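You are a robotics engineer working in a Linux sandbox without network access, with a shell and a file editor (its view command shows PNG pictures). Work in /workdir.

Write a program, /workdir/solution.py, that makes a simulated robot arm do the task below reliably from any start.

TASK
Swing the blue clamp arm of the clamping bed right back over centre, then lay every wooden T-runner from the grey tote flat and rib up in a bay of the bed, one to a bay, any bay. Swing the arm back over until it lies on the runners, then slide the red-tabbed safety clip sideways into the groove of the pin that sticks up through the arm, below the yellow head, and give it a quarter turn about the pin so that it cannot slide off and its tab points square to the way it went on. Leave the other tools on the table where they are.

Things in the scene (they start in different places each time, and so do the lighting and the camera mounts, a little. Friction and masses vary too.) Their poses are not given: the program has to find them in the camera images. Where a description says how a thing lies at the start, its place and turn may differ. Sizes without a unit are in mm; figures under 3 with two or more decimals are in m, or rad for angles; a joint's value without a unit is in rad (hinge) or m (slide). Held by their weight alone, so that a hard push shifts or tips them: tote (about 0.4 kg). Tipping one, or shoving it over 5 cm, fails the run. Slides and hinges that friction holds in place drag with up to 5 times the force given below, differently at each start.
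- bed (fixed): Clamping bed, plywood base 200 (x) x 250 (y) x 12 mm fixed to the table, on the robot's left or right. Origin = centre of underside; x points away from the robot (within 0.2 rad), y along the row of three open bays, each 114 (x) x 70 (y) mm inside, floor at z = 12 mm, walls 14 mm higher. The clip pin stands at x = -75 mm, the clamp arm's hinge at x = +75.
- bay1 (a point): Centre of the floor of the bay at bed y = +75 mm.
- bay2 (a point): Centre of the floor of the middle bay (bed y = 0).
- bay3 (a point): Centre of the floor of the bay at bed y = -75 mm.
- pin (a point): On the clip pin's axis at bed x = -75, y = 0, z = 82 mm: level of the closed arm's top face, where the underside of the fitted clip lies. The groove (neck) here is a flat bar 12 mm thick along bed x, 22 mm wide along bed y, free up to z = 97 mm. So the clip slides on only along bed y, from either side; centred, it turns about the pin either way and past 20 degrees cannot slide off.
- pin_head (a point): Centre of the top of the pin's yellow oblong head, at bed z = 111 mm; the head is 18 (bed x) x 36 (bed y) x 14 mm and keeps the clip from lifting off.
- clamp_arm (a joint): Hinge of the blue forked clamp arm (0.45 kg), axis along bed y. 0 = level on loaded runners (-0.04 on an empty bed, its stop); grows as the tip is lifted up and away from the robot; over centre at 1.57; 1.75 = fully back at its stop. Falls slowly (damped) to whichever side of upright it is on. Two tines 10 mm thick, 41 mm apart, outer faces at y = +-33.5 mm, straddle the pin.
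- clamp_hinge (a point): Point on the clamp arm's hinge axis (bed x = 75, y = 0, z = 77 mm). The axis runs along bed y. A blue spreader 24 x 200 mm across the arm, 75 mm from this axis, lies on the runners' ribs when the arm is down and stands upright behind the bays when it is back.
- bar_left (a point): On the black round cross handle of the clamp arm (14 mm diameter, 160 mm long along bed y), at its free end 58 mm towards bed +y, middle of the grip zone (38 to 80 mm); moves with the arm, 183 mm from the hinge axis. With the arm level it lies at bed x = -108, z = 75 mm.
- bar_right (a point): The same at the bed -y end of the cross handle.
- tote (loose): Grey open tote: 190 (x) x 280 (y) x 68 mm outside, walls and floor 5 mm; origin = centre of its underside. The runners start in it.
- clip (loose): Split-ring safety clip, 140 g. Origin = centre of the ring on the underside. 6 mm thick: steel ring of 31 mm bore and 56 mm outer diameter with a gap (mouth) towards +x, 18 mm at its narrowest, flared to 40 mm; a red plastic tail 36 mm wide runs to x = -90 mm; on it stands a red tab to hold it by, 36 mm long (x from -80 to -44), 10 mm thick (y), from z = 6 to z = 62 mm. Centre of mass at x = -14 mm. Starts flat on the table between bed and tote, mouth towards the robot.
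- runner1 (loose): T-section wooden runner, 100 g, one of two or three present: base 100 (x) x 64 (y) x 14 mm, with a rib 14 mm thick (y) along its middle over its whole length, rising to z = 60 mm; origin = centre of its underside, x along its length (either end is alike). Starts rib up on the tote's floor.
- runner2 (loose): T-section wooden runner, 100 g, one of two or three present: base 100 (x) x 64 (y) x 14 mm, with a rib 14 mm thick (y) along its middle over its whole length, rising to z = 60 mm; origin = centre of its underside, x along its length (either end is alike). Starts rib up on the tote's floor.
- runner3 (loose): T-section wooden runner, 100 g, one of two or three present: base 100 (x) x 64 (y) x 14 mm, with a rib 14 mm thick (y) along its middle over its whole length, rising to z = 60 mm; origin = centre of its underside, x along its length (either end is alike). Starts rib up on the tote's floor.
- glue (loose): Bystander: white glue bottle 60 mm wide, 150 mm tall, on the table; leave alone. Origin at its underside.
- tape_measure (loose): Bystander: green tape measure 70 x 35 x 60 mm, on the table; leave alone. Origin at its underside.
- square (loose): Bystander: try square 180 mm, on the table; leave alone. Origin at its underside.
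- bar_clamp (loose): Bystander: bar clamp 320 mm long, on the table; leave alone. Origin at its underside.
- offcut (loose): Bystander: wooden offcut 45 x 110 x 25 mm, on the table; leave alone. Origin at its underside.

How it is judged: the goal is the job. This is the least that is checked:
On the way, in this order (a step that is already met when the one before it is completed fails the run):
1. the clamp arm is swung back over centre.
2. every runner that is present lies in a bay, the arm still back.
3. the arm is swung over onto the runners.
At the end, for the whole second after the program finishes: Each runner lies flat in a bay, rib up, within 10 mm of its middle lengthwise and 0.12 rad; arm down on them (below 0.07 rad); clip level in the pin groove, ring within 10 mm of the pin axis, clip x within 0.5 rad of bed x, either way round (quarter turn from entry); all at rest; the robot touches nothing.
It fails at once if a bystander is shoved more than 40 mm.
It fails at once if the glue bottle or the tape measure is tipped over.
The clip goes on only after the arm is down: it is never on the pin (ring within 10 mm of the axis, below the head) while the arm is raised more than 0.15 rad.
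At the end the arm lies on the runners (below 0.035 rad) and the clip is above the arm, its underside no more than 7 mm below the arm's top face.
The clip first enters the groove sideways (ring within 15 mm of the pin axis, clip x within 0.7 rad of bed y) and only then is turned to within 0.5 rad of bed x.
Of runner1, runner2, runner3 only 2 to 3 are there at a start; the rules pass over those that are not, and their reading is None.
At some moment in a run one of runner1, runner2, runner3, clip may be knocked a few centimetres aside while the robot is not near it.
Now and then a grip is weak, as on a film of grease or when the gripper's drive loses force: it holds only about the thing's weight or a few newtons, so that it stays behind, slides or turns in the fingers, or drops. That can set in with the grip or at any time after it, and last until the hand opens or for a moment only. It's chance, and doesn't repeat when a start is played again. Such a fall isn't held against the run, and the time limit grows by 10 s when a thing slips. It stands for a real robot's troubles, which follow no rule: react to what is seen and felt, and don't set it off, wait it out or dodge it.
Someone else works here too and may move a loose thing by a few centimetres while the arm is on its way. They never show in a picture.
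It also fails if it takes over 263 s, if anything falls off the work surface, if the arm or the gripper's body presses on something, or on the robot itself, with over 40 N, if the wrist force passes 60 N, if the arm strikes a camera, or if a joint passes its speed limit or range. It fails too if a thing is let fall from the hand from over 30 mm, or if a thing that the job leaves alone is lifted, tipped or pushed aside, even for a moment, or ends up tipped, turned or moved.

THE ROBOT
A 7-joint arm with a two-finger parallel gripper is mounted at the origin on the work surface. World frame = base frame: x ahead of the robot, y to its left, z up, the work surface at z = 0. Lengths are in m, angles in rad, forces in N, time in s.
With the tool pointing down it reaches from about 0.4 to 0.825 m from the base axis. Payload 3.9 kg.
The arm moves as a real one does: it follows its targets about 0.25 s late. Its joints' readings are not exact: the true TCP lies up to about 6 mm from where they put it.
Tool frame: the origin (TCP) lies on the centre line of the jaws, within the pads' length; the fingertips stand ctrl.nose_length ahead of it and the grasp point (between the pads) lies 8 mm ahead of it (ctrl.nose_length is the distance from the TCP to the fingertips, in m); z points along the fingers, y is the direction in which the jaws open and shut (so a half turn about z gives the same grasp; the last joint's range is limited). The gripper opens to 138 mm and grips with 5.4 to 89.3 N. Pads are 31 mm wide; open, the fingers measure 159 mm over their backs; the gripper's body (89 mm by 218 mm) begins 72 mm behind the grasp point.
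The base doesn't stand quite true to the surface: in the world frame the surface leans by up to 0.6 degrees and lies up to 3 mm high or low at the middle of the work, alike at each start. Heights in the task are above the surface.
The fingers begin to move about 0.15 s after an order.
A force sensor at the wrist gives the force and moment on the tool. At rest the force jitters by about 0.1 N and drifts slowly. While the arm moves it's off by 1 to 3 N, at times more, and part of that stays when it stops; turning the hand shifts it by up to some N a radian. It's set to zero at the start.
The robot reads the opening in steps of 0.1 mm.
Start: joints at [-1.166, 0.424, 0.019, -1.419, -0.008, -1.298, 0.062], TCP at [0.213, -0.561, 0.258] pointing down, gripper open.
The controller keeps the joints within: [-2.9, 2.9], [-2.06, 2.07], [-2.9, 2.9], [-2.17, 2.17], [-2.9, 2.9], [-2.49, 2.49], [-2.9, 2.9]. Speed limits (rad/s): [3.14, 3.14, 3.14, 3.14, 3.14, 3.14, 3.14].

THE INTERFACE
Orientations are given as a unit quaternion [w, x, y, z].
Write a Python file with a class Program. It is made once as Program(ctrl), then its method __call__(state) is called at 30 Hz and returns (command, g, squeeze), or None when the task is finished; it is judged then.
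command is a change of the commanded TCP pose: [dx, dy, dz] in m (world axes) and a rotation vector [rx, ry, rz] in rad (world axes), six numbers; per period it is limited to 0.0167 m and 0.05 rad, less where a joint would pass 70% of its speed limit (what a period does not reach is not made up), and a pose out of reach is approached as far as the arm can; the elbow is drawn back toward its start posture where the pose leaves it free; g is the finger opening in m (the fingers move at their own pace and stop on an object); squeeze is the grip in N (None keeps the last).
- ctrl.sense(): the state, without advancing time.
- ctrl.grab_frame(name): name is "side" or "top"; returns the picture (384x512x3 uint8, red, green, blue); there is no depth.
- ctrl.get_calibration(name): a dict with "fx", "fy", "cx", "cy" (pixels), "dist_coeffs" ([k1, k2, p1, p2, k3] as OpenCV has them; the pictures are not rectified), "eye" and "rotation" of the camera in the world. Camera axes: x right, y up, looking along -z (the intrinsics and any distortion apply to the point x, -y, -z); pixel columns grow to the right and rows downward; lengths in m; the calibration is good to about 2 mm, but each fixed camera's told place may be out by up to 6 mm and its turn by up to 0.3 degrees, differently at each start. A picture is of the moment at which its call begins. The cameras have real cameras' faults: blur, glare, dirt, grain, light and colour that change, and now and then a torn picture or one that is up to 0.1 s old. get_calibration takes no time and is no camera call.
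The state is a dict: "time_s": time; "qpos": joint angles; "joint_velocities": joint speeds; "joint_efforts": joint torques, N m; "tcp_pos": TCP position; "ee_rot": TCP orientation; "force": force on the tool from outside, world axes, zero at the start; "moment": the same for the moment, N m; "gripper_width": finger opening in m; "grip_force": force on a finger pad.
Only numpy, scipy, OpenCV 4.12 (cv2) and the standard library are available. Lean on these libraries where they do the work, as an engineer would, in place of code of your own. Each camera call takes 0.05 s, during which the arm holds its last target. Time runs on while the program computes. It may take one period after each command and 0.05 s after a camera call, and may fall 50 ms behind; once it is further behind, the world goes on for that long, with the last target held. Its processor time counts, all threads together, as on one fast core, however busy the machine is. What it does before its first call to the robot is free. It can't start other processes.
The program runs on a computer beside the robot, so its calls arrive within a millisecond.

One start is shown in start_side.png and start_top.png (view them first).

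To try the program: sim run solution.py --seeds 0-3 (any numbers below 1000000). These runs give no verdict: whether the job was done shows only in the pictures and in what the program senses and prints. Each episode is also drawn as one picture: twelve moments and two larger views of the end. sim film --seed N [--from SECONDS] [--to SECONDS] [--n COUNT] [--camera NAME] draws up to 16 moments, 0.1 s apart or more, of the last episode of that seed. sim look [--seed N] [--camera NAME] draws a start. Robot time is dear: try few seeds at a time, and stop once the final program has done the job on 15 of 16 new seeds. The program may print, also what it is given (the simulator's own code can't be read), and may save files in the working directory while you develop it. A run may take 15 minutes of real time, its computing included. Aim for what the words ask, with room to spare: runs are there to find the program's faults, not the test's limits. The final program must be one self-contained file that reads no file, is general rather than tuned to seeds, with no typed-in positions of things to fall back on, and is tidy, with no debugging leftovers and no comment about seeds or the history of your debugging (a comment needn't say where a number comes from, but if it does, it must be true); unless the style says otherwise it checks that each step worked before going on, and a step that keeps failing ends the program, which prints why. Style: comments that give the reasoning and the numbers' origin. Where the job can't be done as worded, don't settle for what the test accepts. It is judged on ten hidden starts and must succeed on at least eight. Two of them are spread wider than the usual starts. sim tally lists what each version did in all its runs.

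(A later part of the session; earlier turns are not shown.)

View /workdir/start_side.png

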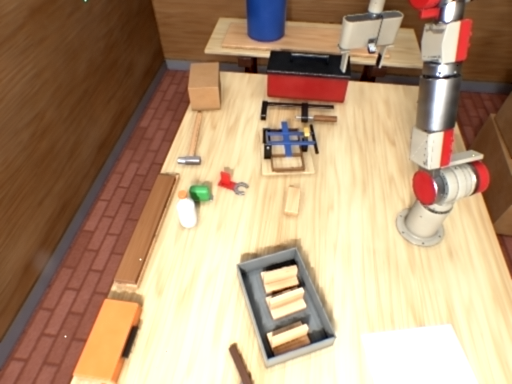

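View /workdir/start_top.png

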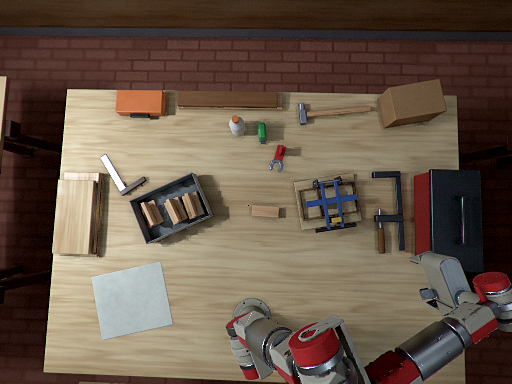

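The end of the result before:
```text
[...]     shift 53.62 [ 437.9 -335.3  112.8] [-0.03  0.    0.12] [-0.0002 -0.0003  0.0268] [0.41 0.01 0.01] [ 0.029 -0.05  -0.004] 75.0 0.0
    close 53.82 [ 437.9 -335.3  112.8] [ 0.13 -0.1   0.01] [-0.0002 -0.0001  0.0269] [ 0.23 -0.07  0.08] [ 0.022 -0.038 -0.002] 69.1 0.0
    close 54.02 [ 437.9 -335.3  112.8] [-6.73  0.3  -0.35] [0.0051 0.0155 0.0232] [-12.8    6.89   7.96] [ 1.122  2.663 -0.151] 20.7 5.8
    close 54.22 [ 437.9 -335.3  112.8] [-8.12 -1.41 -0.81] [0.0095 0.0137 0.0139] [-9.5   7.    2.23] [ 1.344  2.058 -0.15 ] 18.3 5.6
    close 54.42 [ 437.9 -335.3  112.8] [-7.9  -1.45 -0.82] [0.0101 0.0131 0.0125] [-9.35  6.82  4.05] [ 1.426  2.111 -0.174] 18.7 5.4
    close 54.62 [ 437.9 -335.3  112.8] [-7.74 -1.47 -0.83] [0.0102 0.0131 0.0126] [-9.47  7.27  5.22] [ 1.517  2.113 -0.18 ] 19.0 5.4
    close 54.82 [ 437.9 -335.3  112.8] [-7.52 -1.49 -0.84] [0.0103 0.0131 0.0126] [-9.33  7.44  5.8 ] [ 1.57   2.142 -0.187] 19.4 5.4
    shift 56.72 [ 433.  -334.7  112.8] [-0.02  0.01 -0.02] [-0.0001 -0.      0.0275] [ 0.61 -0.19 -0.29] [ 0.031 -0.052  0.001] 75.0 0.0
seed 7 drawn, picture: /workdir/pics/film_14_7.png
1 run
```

```bash
cd /workdir/dev; sed -i '/print(round/d' vis.py; cat > ctl.py <<'E'


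# ---------------------------------------------------------------- motion
RATE = 30
LAG = 0.27              # s by which the arm trails its target (measured)
FINGER = 10.5 * MM      # thickness of a finger: (159 - 138) / 2
TRAVEL_Z = 0.19         # fingertip height that clears the glue bottle, the tallest loose thing
LIGHT, FIRM = 5.4, 60.0


class Failed(Exception):
    """A step did not work; the message says how."""


class Hand:
    """Moves as generators that yield one command per period.

    Positions are those of the fingertips, as the joints read them; the tool points down.
    """

    def __init__(self, ctrl):
        self.ctrl = ctrl
        self.state = ctrl.sense()
        self.opening, self.squeeze = self.width, LIGHT
        self.holding = False
        self.adopt()

    @property
    def rotation(self):
        return Rotation.from_quat(self.state["ee_rot"], scalar_first=True)

    @property
    def tip(self):
        return self.state["tcp_pos"] - self.ctrl.nose_length * UP

    @property
    def width(self):
        return self.state["gripper_width"]

    def adopt(self):
        """The commanded pose cannot be read; at rest in free space it is the measured one."""
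        x_axis = self.rotation.apply([1, 0, 0])
        bearing = np.arctan2(self.tip[1], self.tip[0])
        self.target = self.tip
        self.yaw = bearing + wrap(np.arctan2(x_axis[1], x_axis[0]) - bearing)

    def step(self, position=None, yaw=None):
        """One period towards a target, within the controller's limits so that none of it is lost."""
        move = np.zeros(3) if position is None else position - self.target
        move *= min(1, 0.016 / max(np.linalg.norm(move), 1e-9))
        turn = 0.0 if yaw is None else np.clip(yaw - self.yaw, -0.048, 0.048)
        self.target, self.yaw = self.target + move, self.yaw + turn
        yield np.r_[move, 0, 0, turn]
        if self.holding and self.width < 4 * MM:
            self.holding = False
            raise Failed("it slipped out of the fingers")

    def wait(self, seconds):
        for _ in range(round(seconds * RATE)):
            yield from self.step()

    def wrench(self, periods=6):
        """Force and moment, averaged over a few periods."""
        readings = []
        for _ in range(periods):
            yield from self.step()
            readings.append(np.r_[self.state["force"], self.state["moment"]])
        return np.mean(readings, 0)

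    def yield_to_contact(self):
        """Take back the lead that the target has over the arm."""
        here = self.tip
        while np.linalg.norm(here - self.target) > 1e-6:
            yield from self.step(here)

    def follow(self, path, seconds, limit=25.0):
        """Run along path(0..1) -> (position, yaw) with a smooth start and stop; give up at a force."""
        start = self.state["force"]
        for phase in np.linspace(0, np.pi, max(2, round(seconds * RATE)) + 1)[1:]:
            yield from self.step(*path((1 - np.cos(phase)) / 2))
            if limit and np.linalg.norm(self.state["force"] - start) > limit:
                yield from self.yield_to_contact()
                raise Failed("the hand ran into something")

    def move(self, position, yaw=None, speed=0.25, limit=25.0):
        p0, yaw0 = self.target, self.yaw
        shift, turn = position - p0, 0.0 if yaw is None else yaw - yaw0
        distance = np.linalg.norm(shift)
        # Mean rates; the peaks are pi/2 higher. The root keeps short moves to 1 m/s^2.
        seconds = max(distance / speed, abs(turn) / 0.85, 2.2 * np.sqrt(distance), 0.9 * np.sqrt(abs(turn)))
        yield from self.follow(lambda s: (p0 + s * shift, yaw0 + s * turn), seconds, limit)

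    def rise(self, z, speed=0.2):
        if z > self.target[2]:
            yield from self.move(np.r_[self.target[:2], z], speed=speed, limit=None)

    def settle(self, tolerance=1.5 * MM, patience=1.5):
        """Wait for the arm to arrive: joint friction leaves it a few millimetres off for up to a second."""
        calm = 0
        for _ in range(round(patience * RATE)):
            yield from self.step()
            calm = calm + 1 if np.linalg.norm(self.tip - self.target) < tolerance else 0
            if calm == 4:
                return

    def probe(self, goal, speed=0.014, threshold=3.0):
        """Creep to a goal; return where something was met, or None.

        The arm is about 7 N/mm stiff and stops LAG late: 10 mm/s gave 17 N with the target left standing.
        """
        rest = yield from self.wrench(4)
        start, shift = self.target, goal - self.target
        direction = shift / max(np.linalg.norm(shift), 1e-9)
        periods = max(1, np.linalg.norm(shift) / speed * RATE)
        for i in range(1, int(periods + (LAG + 0.1) * RATE)):
            yield from self.step(start + shift * min(1, i / periods))
            if (rest[:3] - self.state["force"]) @ direction > threshold:
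                met = self.tip
                yield from self.step(self.target + direction * ((met - self.target) @ direction))
                self.load = (yield from self.wrench(5)) - rest
                return met
        return None

    def lower(self, z, **how):
        """Probe straight down; return the height of the contact, or None."""
        met = yield from self.probe(np.r_[self.target[:2], z], **how)
        return None if met is None else met[2]

    def close(self, squeeze, speed=0.08):
        """Shut the jaws gently (left to themselves they shut at 0.27 m/s) and return the width held."""
        self.squeeze = squeeze
        self.opening = self.width
        for _ in range(3 * RATE):
            before = self.width
            self.opening = max(0.0, self.opening - speed / RATE)
            yield from self.step()
            if abs(self.width - before) < 0.15 * MM and (self.state["grip_force"] > 0.7 * squeeze or self.width < MM):
                break
            if self.opening == 0 and abs(self.width - before) < 0.05 * MM:
                break
        self.opening = 0.0
        yield from self.wait(0.15)
        return self.width

    def open(self, width):
        self.holding, self.opening = False, width
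        for _ in range(RATE):
            yield from self.step()
            if abs(self.width - width) < 2 * MM:
                return


# ---------------------------------------------------------------- the job
def reach_margin(points):
    radii = np.hypot(*np.asarray(points)[:, :2].T)
    return min(radii.min() - 0.4, 0.825 - radii.max())


def handle(side, angle):
    """Fingertip place, in the bed frame, that puts the pads on one end of the cross handle."""
    return swung(np.array([-108, side * 60, 75]) * MM, angle) - 14 * MM * UP


class Program:
    def __init__(self, ctrl):
        self.ctrl = ctrl
        self.cameras = {name: Camera(ctrl.get_calibration(name)) for name in ("top", "side")}
        self.hand = Hand(ctrl)
        self.job = self.run()

    def __call__(self, state):
        self.hand.state = state
        try:
            return next(self.job), self.hand.opening, self.hand.squeeze
        except StopIteration:
            return None
        except Failed as reason:
            print(f"Stopped: {reason}")
            return None

    def note(self, text):
        print(f"{self.hand.state['time_s']:6.1f} s  {text}")

    def look(self, name="top"):
        """The median of three frames is free of torn ones and has less grain."""
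        picture = np.median([self.ctrl.grab_frame(name) for _ in range(3)], axis=0)
        return View(self.cameras[name], picture, 0.6 if name == "top" else 1.2)

    def attempt(self, what, action, tries=4):
        for _ in range(tries):
            try:
                return (yield from action())
            except Failed as reason:
                self.note(f"{what}: {reason}")
                yield from self.hand.open(max(self.hand.opening, 40 * MM))
                yield from self.hand.rise(TRAVEL_Z)
        raise Failed(f"could not {what} in {tries} tries")

    def run(self):
        view = self.look()
        self.seen_bed = find_bed(view)
        self.bed = self.seen_bed.copy()
        self.hand.opening = 0.0
        yield from self.hand.move(to_world(self.bed, [-75 * MM, 0, TRAVEL_Z]), self.bed[3])
        yield from self.hand.wait(0.8)
        self.tote = find_tote(view, self.seen_bed)
        self.count = len(find_runners(view, self.tote))
        yield from self.hand.wait(0.2)
        self.hand.adopt()
        self.note(f"bed at {self.bed.round(3)}, {self.count} runners")
        yield from self.attempt("find the pin", self.feel_pin)
        yield from self.attempt("swing the arm back", self.swing_back)
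        for bay in (0, 2, 1)[:self.count]:
            yield from self.attempt("load a runner", lambda: self.load_runner(bay))
        yield from self.attempt("swing the arm down", self.swing_down)
        yield from self.attempt("fit the clip", self.fit_clip)
        yield from self.hand.wait(0.5)
        self.note("done")

    def in_reach(self, pose):
        """A pose from the top camera, corrected by what touch showed its error to be at the bed."""
        return pose + self.bed - self.seen_bed

    def travel(self, position, yaw, height=TRAVEL_Z):
        hand = self.hand
        height = max(height, position[2])
        yield from hand.rise(height)
        yield from hand.move(np.r_[position[:2], height], yaw)
        yield from hand.move(position, speed=0.15)
        yield from hand.settle()

    def feel_pin(self):
        """Camera and joint errors add up to a centimetre, the bays leave 3 mm: locate the bed by touch."""
        hand = self.hand
        hand.opening = 0.0
        yield from self.travel(to_world(self.bed, [-75 * MM, 0, 126 * MM]), self.bed[3])
        top = yield from hand.lower(95 * MM)
        if top is None:
            raise Failed("the pin's head is not under the fingers")
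        self.bed[2] = top - 111 * MM
        for turn, size in ((0.0, 36 * MM), (self.across() - self.bed[3], 18 * MM)):
            head = to_world(self.bed, [-75 * MM, 0, 111 * MM])
            yield from hand.rise(head[2] + 8 * MM)
            hand.opening = size + 40 * MM
            yield from hand.move(head + 8 * MM * UP, self.bed[3] + turn)
            yield from hand.settle(2.5 * MM)
            if (yield from hand.lower(head[2] - 10 * MM, speed=0.02, threshold=5)) is not None:
                raise Failed("a finger came down on the pin's head")
            # Jaws that shut on the fixed head draw the arm to its middle.
            jaw = rot_z(hand.yaw)[:, 1]
            yield from hand.close(10.0)
            for _ in range(12):
                yield from hand.step(hand.target + 0.3 * jaw * ((hand.tip - hand.target) @ jaw))
            if abs(hand.width - size) > 2 * MM:
                raise Failed(f"the jaws shut to {hand.width / MM:.1f} mm on the pin's head")
            self.bed[:3] += jaw * ((hand.tip - head) @ jaw)
            yield from hand.open(size + 30 * MM)
        self.note(f"touch moved the bed by {((self.bed - self.seen_bed)[:3] / MM).round(1)} mm")

    def across(self):
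        """Tool yaw with the jaws along bed x; of the two, the one nearer the middle of the wrist's range."""
        return self.bed[3] + np.sign(self.bed[1]) * np.pi / 2

    def grip_handle(self, angle):
        hand = self.hand
        side = max((-1, 1), key=lambda s: reach_margin([to_world(self.bed, handle(s, a)) for a in (0, ARM_BACK)]))
        grip = to_world(self.bed, handle(side, angle))
        hand.opening = 50 * MM
        yield from self.travel(grip + 30 * MM * UP, self.across(), max(grip[2] + 45 * MM, self.bed[2] + 130 * MM))
        if (yield from hand.lower(grip[2], speed=0.025, threshold=5)) is not None:
            raise Failed("a finger came down on something beside the handle")
        width = yield from hand.close(25.0)
        if abs(width - 14 * MM) > 3 * MM:
            raise Failed(f"the jaws shut to {width / MM:.1f} mm, not on the handle")
        hand.holding = True
        return side

    def swing(self, side, start, end):
        """The tool stays upright; the round handle turns between the pads."""
        yield from self.hand.follow(lambda s: (to_world(self.bed, handle(side, start + s * (end - start))), None),
                                    abs(end - start) / 0.4, limit=35.0)
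        yield from self.hand.settle(3 * MM, 0.8)

    def swing_back(self):
        side = yield from self.grip_handle(ARM_EMPTY)
        yield from self.swing(side, ARM_EMPTY, ARM_BACK - 0.025)
        yield from self.hand.open(50 * MM)
        yield from self.hand.rise(self.hand.target[2] + 45 * MM)
        self.note("arm back")

    def swing_down(self):
        hand = self.hand
        side = yield from self.grip_handle(ARM_BACK)
        yield from self.swing(side, ARM_BACK, 0.07)
        met = yield from hand.probe(to_world(self.bed, handle(side, -0.06)), threshold=5)
        self.note(f"arm down {None if met is None else (met - to_world(self.bed, handle(side, 0))) / MM}")
        yield from hand.open(50 * MM)
        yield from hand.rise(TRAVEL_Z)

    def pick(self, top, yaw, thickness, depth, opening, shift=0.0):
        """Grip an upright rib or tab, given the middle of its top; return how deep the fingers hold it."""
        hand = self.hand
        hand.opening = 0.0
        yield from self.travel(top + 16 * MM * UP, yaw)
        height = yield from hand.lower(top[2] - 12 * MM)
        if height is None:
            raise Failed("it is no longer where it was seen")
        self.note(f"top {(height - top[2]) / MM:.1f}")
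        yield from hand.rise(height + 4 * MM)
        yield from hand.open(opening)
        yield from hand.move(hand.target + shift * rot_z(yaw)[:, 1])
        if (yield from hand.lower(height - depth, speed=0.025, threshold=5)) is not None:
            raise Failed("a finger came down on something")
        width = yield from hand.close(FIRM)
        if abs(width - thickness) > 2.5 * MM:
            raise Failed(f"the jaws shut to {width / MM:.1f} mm")
        hand.holding = True
        return height - hand.tip[2]

    def load_runner(self, bay):
        hand = self.hand
        yield from self.clear_view()
        view = self.look()
        self.tote = fit(view, tote_model, self.tote)
        runners = find_runners(view, self.tote)
        if not runners:
            raise Failed("no runner in the tote")
        runner = runners[0]
        runner[3] = self.bed[3] + wrap(runner[3] - self.bed[3], np.pi)
        # Each finger goes midway between the rib and the tote's wall if that is close.
        fingers = []
        for side in (-1, 1):
            room = np.arange(25, 54) * MM
            corners = to_local(self.tote, to_world(runner, [[(x, side * r, 0) for x in (-0.016, 0.016)] for r in room]))
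            free = (np.abs(corners[..., :2]) < np.array([90, 135]) * MM).all((1, 2))
            fingers.append(side * (7 * MM + room[free].max(initial=32 * MM)) / 2)
        depth = yield from self.pick(to_world(self.in_reach(runner), 60 * MM * UP), runner[3], 14 * MM, 28 * MM,
                                     fingers[1] - fingers[0] - FINGER, np.mean(fingers))
        hang = 60 * MM - depth
        seat = to_world(self.bed, [0, BAY_Y[bay], BAY_FLOOR + hang])
        yield from self.travel(seat + 24 * MM * UP, self.bed[3], self.bed[2] + 125 * MM + hang)
        for _ in range(8):
            yield from hand.settle(MM)
            height = yield from hand.lower(seat[2] - 8 * MM)
            if height is None:
                raise Failed("the runner met no floor")
            force, moment = hand.load[:3], hand.load[3:]
            self.note(f"bay {(height - seat[2]) / MM:.1f} {(hand.load.reshape(2,3) @ rot_z(self.bed[3])).round(2).tolist()}")
            if height < seat[2] + 5 * MM:
                break
            where = np.cross(UP, moment) / -force[2] @ rot_z(self.bed[3])
            yield from hand.rise(height + 5 * MM)
            yield from hand.move(hand.target - rot_z(self.bed[3]) @ (np.clip(where / [0.05, 0.032, 1], -1, 1) * [7 * MM, 2 * MM, 0]))
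        yield from hand.open(36 * MM)
        yield from hand.rise(TRAVEL_Z)
        self.note("runner placed")

    def clear_view(self):
        """Over the bed the arm hides neither the tote nor the clip."""
        yield from self.hand.move(to_world(self.bed, [-30 * MM, 0, max(TRAVEL_Z, self.hand.target[2])]), self.bed[3])

    def fit_clip(self):
        hand = self.hand
        yield from self.clear_view()
        clip = self.in_reach(find_clip(self.look()))
        yaw = self.bed[3] + wrap(clip[3] - self.bed[3], np.pi)
        lever = 62 * MM
        depth = yield from self.pick(to_world(clip, [-lever, 0, 62 * MM]), yaw, 10 * MM, 28 * MM, 44 * MM)
        hang = 62 * MM - depth
        pin = to_world(self.bed, [-75 * MM, 0, 82 * MM + hang])
        side = max((-1, 1), key=lambda s: reach_margin([pin + s * 0.104 * rot_z(self.bed[3])[:, 1]]))
        # Bearings from the pin to the tab, at entry and at the end.
        entry = self.bed[3] + side * np.pi / 2
        final = self.bed[3] + (0 if np.cos(clip[3] - yaw) < 0 else side * np.pi)

        def grip(bearing, radius, lift):
            return pin + radius * rot_z(bearing)[:, 0] + lift * UP, self.bed[3] + bearing - final

        start, entry_yaw = grip(entry, lever + 42 * MM, 10 * MM)
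        yield from self.travel(start, entry_yaw, self.bed[2] + 125 * MM + hang)
        height = yield from hand.lower(pin[2] - 6 * MM, speed=0.01, threshold=2)
        self.note(f"tine {None if height is None else (height - pin[2]) / MM}")
        yield from hand.move(grip(entry, lever + 42 * MM, 4.5 * MM)[0])
        yield from hand.settle(MM)
        met = yield from hand.probe(grip(entry, lever - 18 * MM, 4.5 * MM)[0], speed=0.012)
        if met is None:
            raise Failed("the ring did not meet the pin")
        lever = (met - pin) @ rot_z(entry)[:, 0] + 3.3 * MM
        self.note(f"lever {lever / MM:.1f} {hand.load.round(2)}")
        yield from hand.move(grip(entry, lever, 4.5 * MM)[0])
        yield from hand.settle(MM)
        yield from hand.follow(lambda s: grip(entry + s * (final - entry), lever, 4.5 * MM), 4.0)
        yield from hand.settle(MM)
        height = yield from hand.lower(pin[2] - 4 * MM, speed=0.008, threshold=2)
        self.note(f"clip down {None if height is None else (height - pin[2]) / MM}")
        yield from hand.open(40 * MM)
        yield from hand.rise(TRAVEL_Z + 0.03)
E
cat > dbg.py <<'E'


import pickle, os, traceback
_P = Program
class Program(_P):
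    def __init__(s, c):
        s.L = []; s.V = []; s.N = []
        super().__init__(c)
        e = c.get_calibration('top')['eye']; s.tag = '%d_%d' % (e[0]*1e5, -e[1]*1e5)
        print('tag', s.tag)
    def look(s, name='top'):
        v = super().look(name); s.V.append((s.hand.state['time_s'], name, v.rgb.astype(np.uint8))); return v
    def __call__(s, st):
        try: r = super().__call__(st)
        except Exception: traceback.print_exc(file=__import__('sys').stdout); r = None
        s.L.append((st, s.hand.target.copy(), s.hand.yaw, s.hand.opening, s.hand.squeeze))
        if r is None:
            s.look('top'); s.look('side')
            pickle.dump(dict(L=s.L, V=s.V, cal={n: s.ctrl.get_calibration(n) for n in ('top','side')}, bed=s.bed, seen=s.seen_bed, tote=s.tote), open('/workdir/data/r_%s.pkl' % s.tag, 'wb'))
        return r
E
cat > mk.sh <<'E'
cd /workdir/dev; cat vis.py ctl.py > ../solution.py; cat ../solution.py dbg.py > run.py
E
sh mk.sh; cd ..; time sim run dev/run.py --seeds 0-3
```

```text
seed 0: stopped at 62.49 s: joint 7 passed its speed limit (62.49 s, 3.5 s of it while the program computed)
  peaks (forces smoothed over 0.04 s; joint_speed as a share of its limit): {'wrist_N': 48.0, 'joint_speed': 1.65}; upsets: ['runner2 knocked at 49.8 s']
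  printed:
    tag 40125_3749
       6.6 s  bed at [ 0.534  0.181  0.    -0.195], 2 runners
      19.5 s  touch moved the bed by [-3.7 -3.8 -1.4] mm
      29.4 s  arm back
      37.0 s  top -3.7
      38.5 s  load a runner: a finger came down on something
      47.2 s  top -5.3
      48.5 s  load a runner: a finger came down on something
      57.2 s  top -3.5
seed 1: ran (67.4 s, 4.25 s of it while the program computed)
  peaks (forces smoothed over 0.04 s; joint_speed as a share of its limit): {'wrist_N': 23.15, 'joint_speed': 0.46}; upsets: ['runner2 knocked at 38.7 s']
  printed:
    tag 40066_1666
       5.3 s  bed at [ 0.544 -0.249  0.     0.179], 2 runners
      18.4 s  touch moved the bed by [-0.  -7.9 -5.5] mm
      28.9 s  arm back
      36.1 s  top 3.7
      37.5 s  load a runner: a finger came down on something
      45.3 s  top 3.5
      46.7 s  load a runner: a finger came down on something
      54.2 s  top 3.6
      55.7 s  load a runner: a finger came down on something
      63.4 s  top 3.6
      64.9 s  load a runner: a finger came down on something
    Stopped: could not load a runner in 4 tries
seed 2: stopped at 75.04 s: joint 7 passed its speed limit (75.04 s, 4.19 s of it while the program computed)
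  peaks (forces smoothed over 0.04 s; joint_speed as a share of its limit): {'wrist_N': 34.64, 'joint_speed': 1.15}; upsets: ['clip was moved 19 mm at 41.5 s', 'clip knocked at 51.5 s']
  printed:
    tag 39848_4533
       7.2 s  bed at [ 0.477  0.351  0.    -0.164], 3 runners
      19.9 s  touch moved the bed by [-4.5 -6.4 -0.3] mm
      30.4 s  arm back
      38.3 s  top -3.5
      39.6 s  load a runner: a finger came down on something
      49.1 s  top -5.3
      50.5 s  load a runner: a finger came down on something
      59.6 s  top -3.4
      61.2 s  load a runner: a finger came down on something
      69.6 s  top -3.3
seed 3: ran (81.46 s, 4.72 s of it while the program computed)
  peaks (forces smoothed over 0.04 s; joint_speed as a share of its limit): {'wrist_N': 27.32, 'joint_speed': 0.41}; upsets: ['clip was moved 25 mm at 31.7 s', 'clip knocked at 32.2 s']
  printed:
    tag 42730_4912
       4.9 s  bed at [ 0.523 -0.25   0.     0.029], 3 runners
      17.7 s  touch moved the bed by [-3.3  3.8 -5.3] mm
      28.1 s  arm back
      35.4 s  top 4.2
      44.6 s  bay 0.9 [[-0.93, 0.6, 9.05], [0.42, 0.51, 0.0]]
      45.8 s  runner placed
      51.6 s  top 3.5
      52.9 s  load a runner: a finger came down on something
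      60.3 s  top 3.4
      61.7 s  load a runner: a finger came down on something
      69.1 s  top 3.2
      70.4 s  load a runner: a finger came down on something
      77.5 s  top 3.0
      78.9 s  load a runner: a finger came down on something
    Stopped: could not load a runner in 4 tries
seed 0 drawn, picture: /workdir/pics/film_18_0.png
seed 1 drawn, picture: /workdir/pics/film_18_1.png
seed 2 drawn, picture: /workdir/pics/film_18_2.png
seed 3 drawn, picture: /workdir/pics/film_18_3.png
4 run

real	2m15.131s
user	0m0.048s
sys	0m0.020s
```

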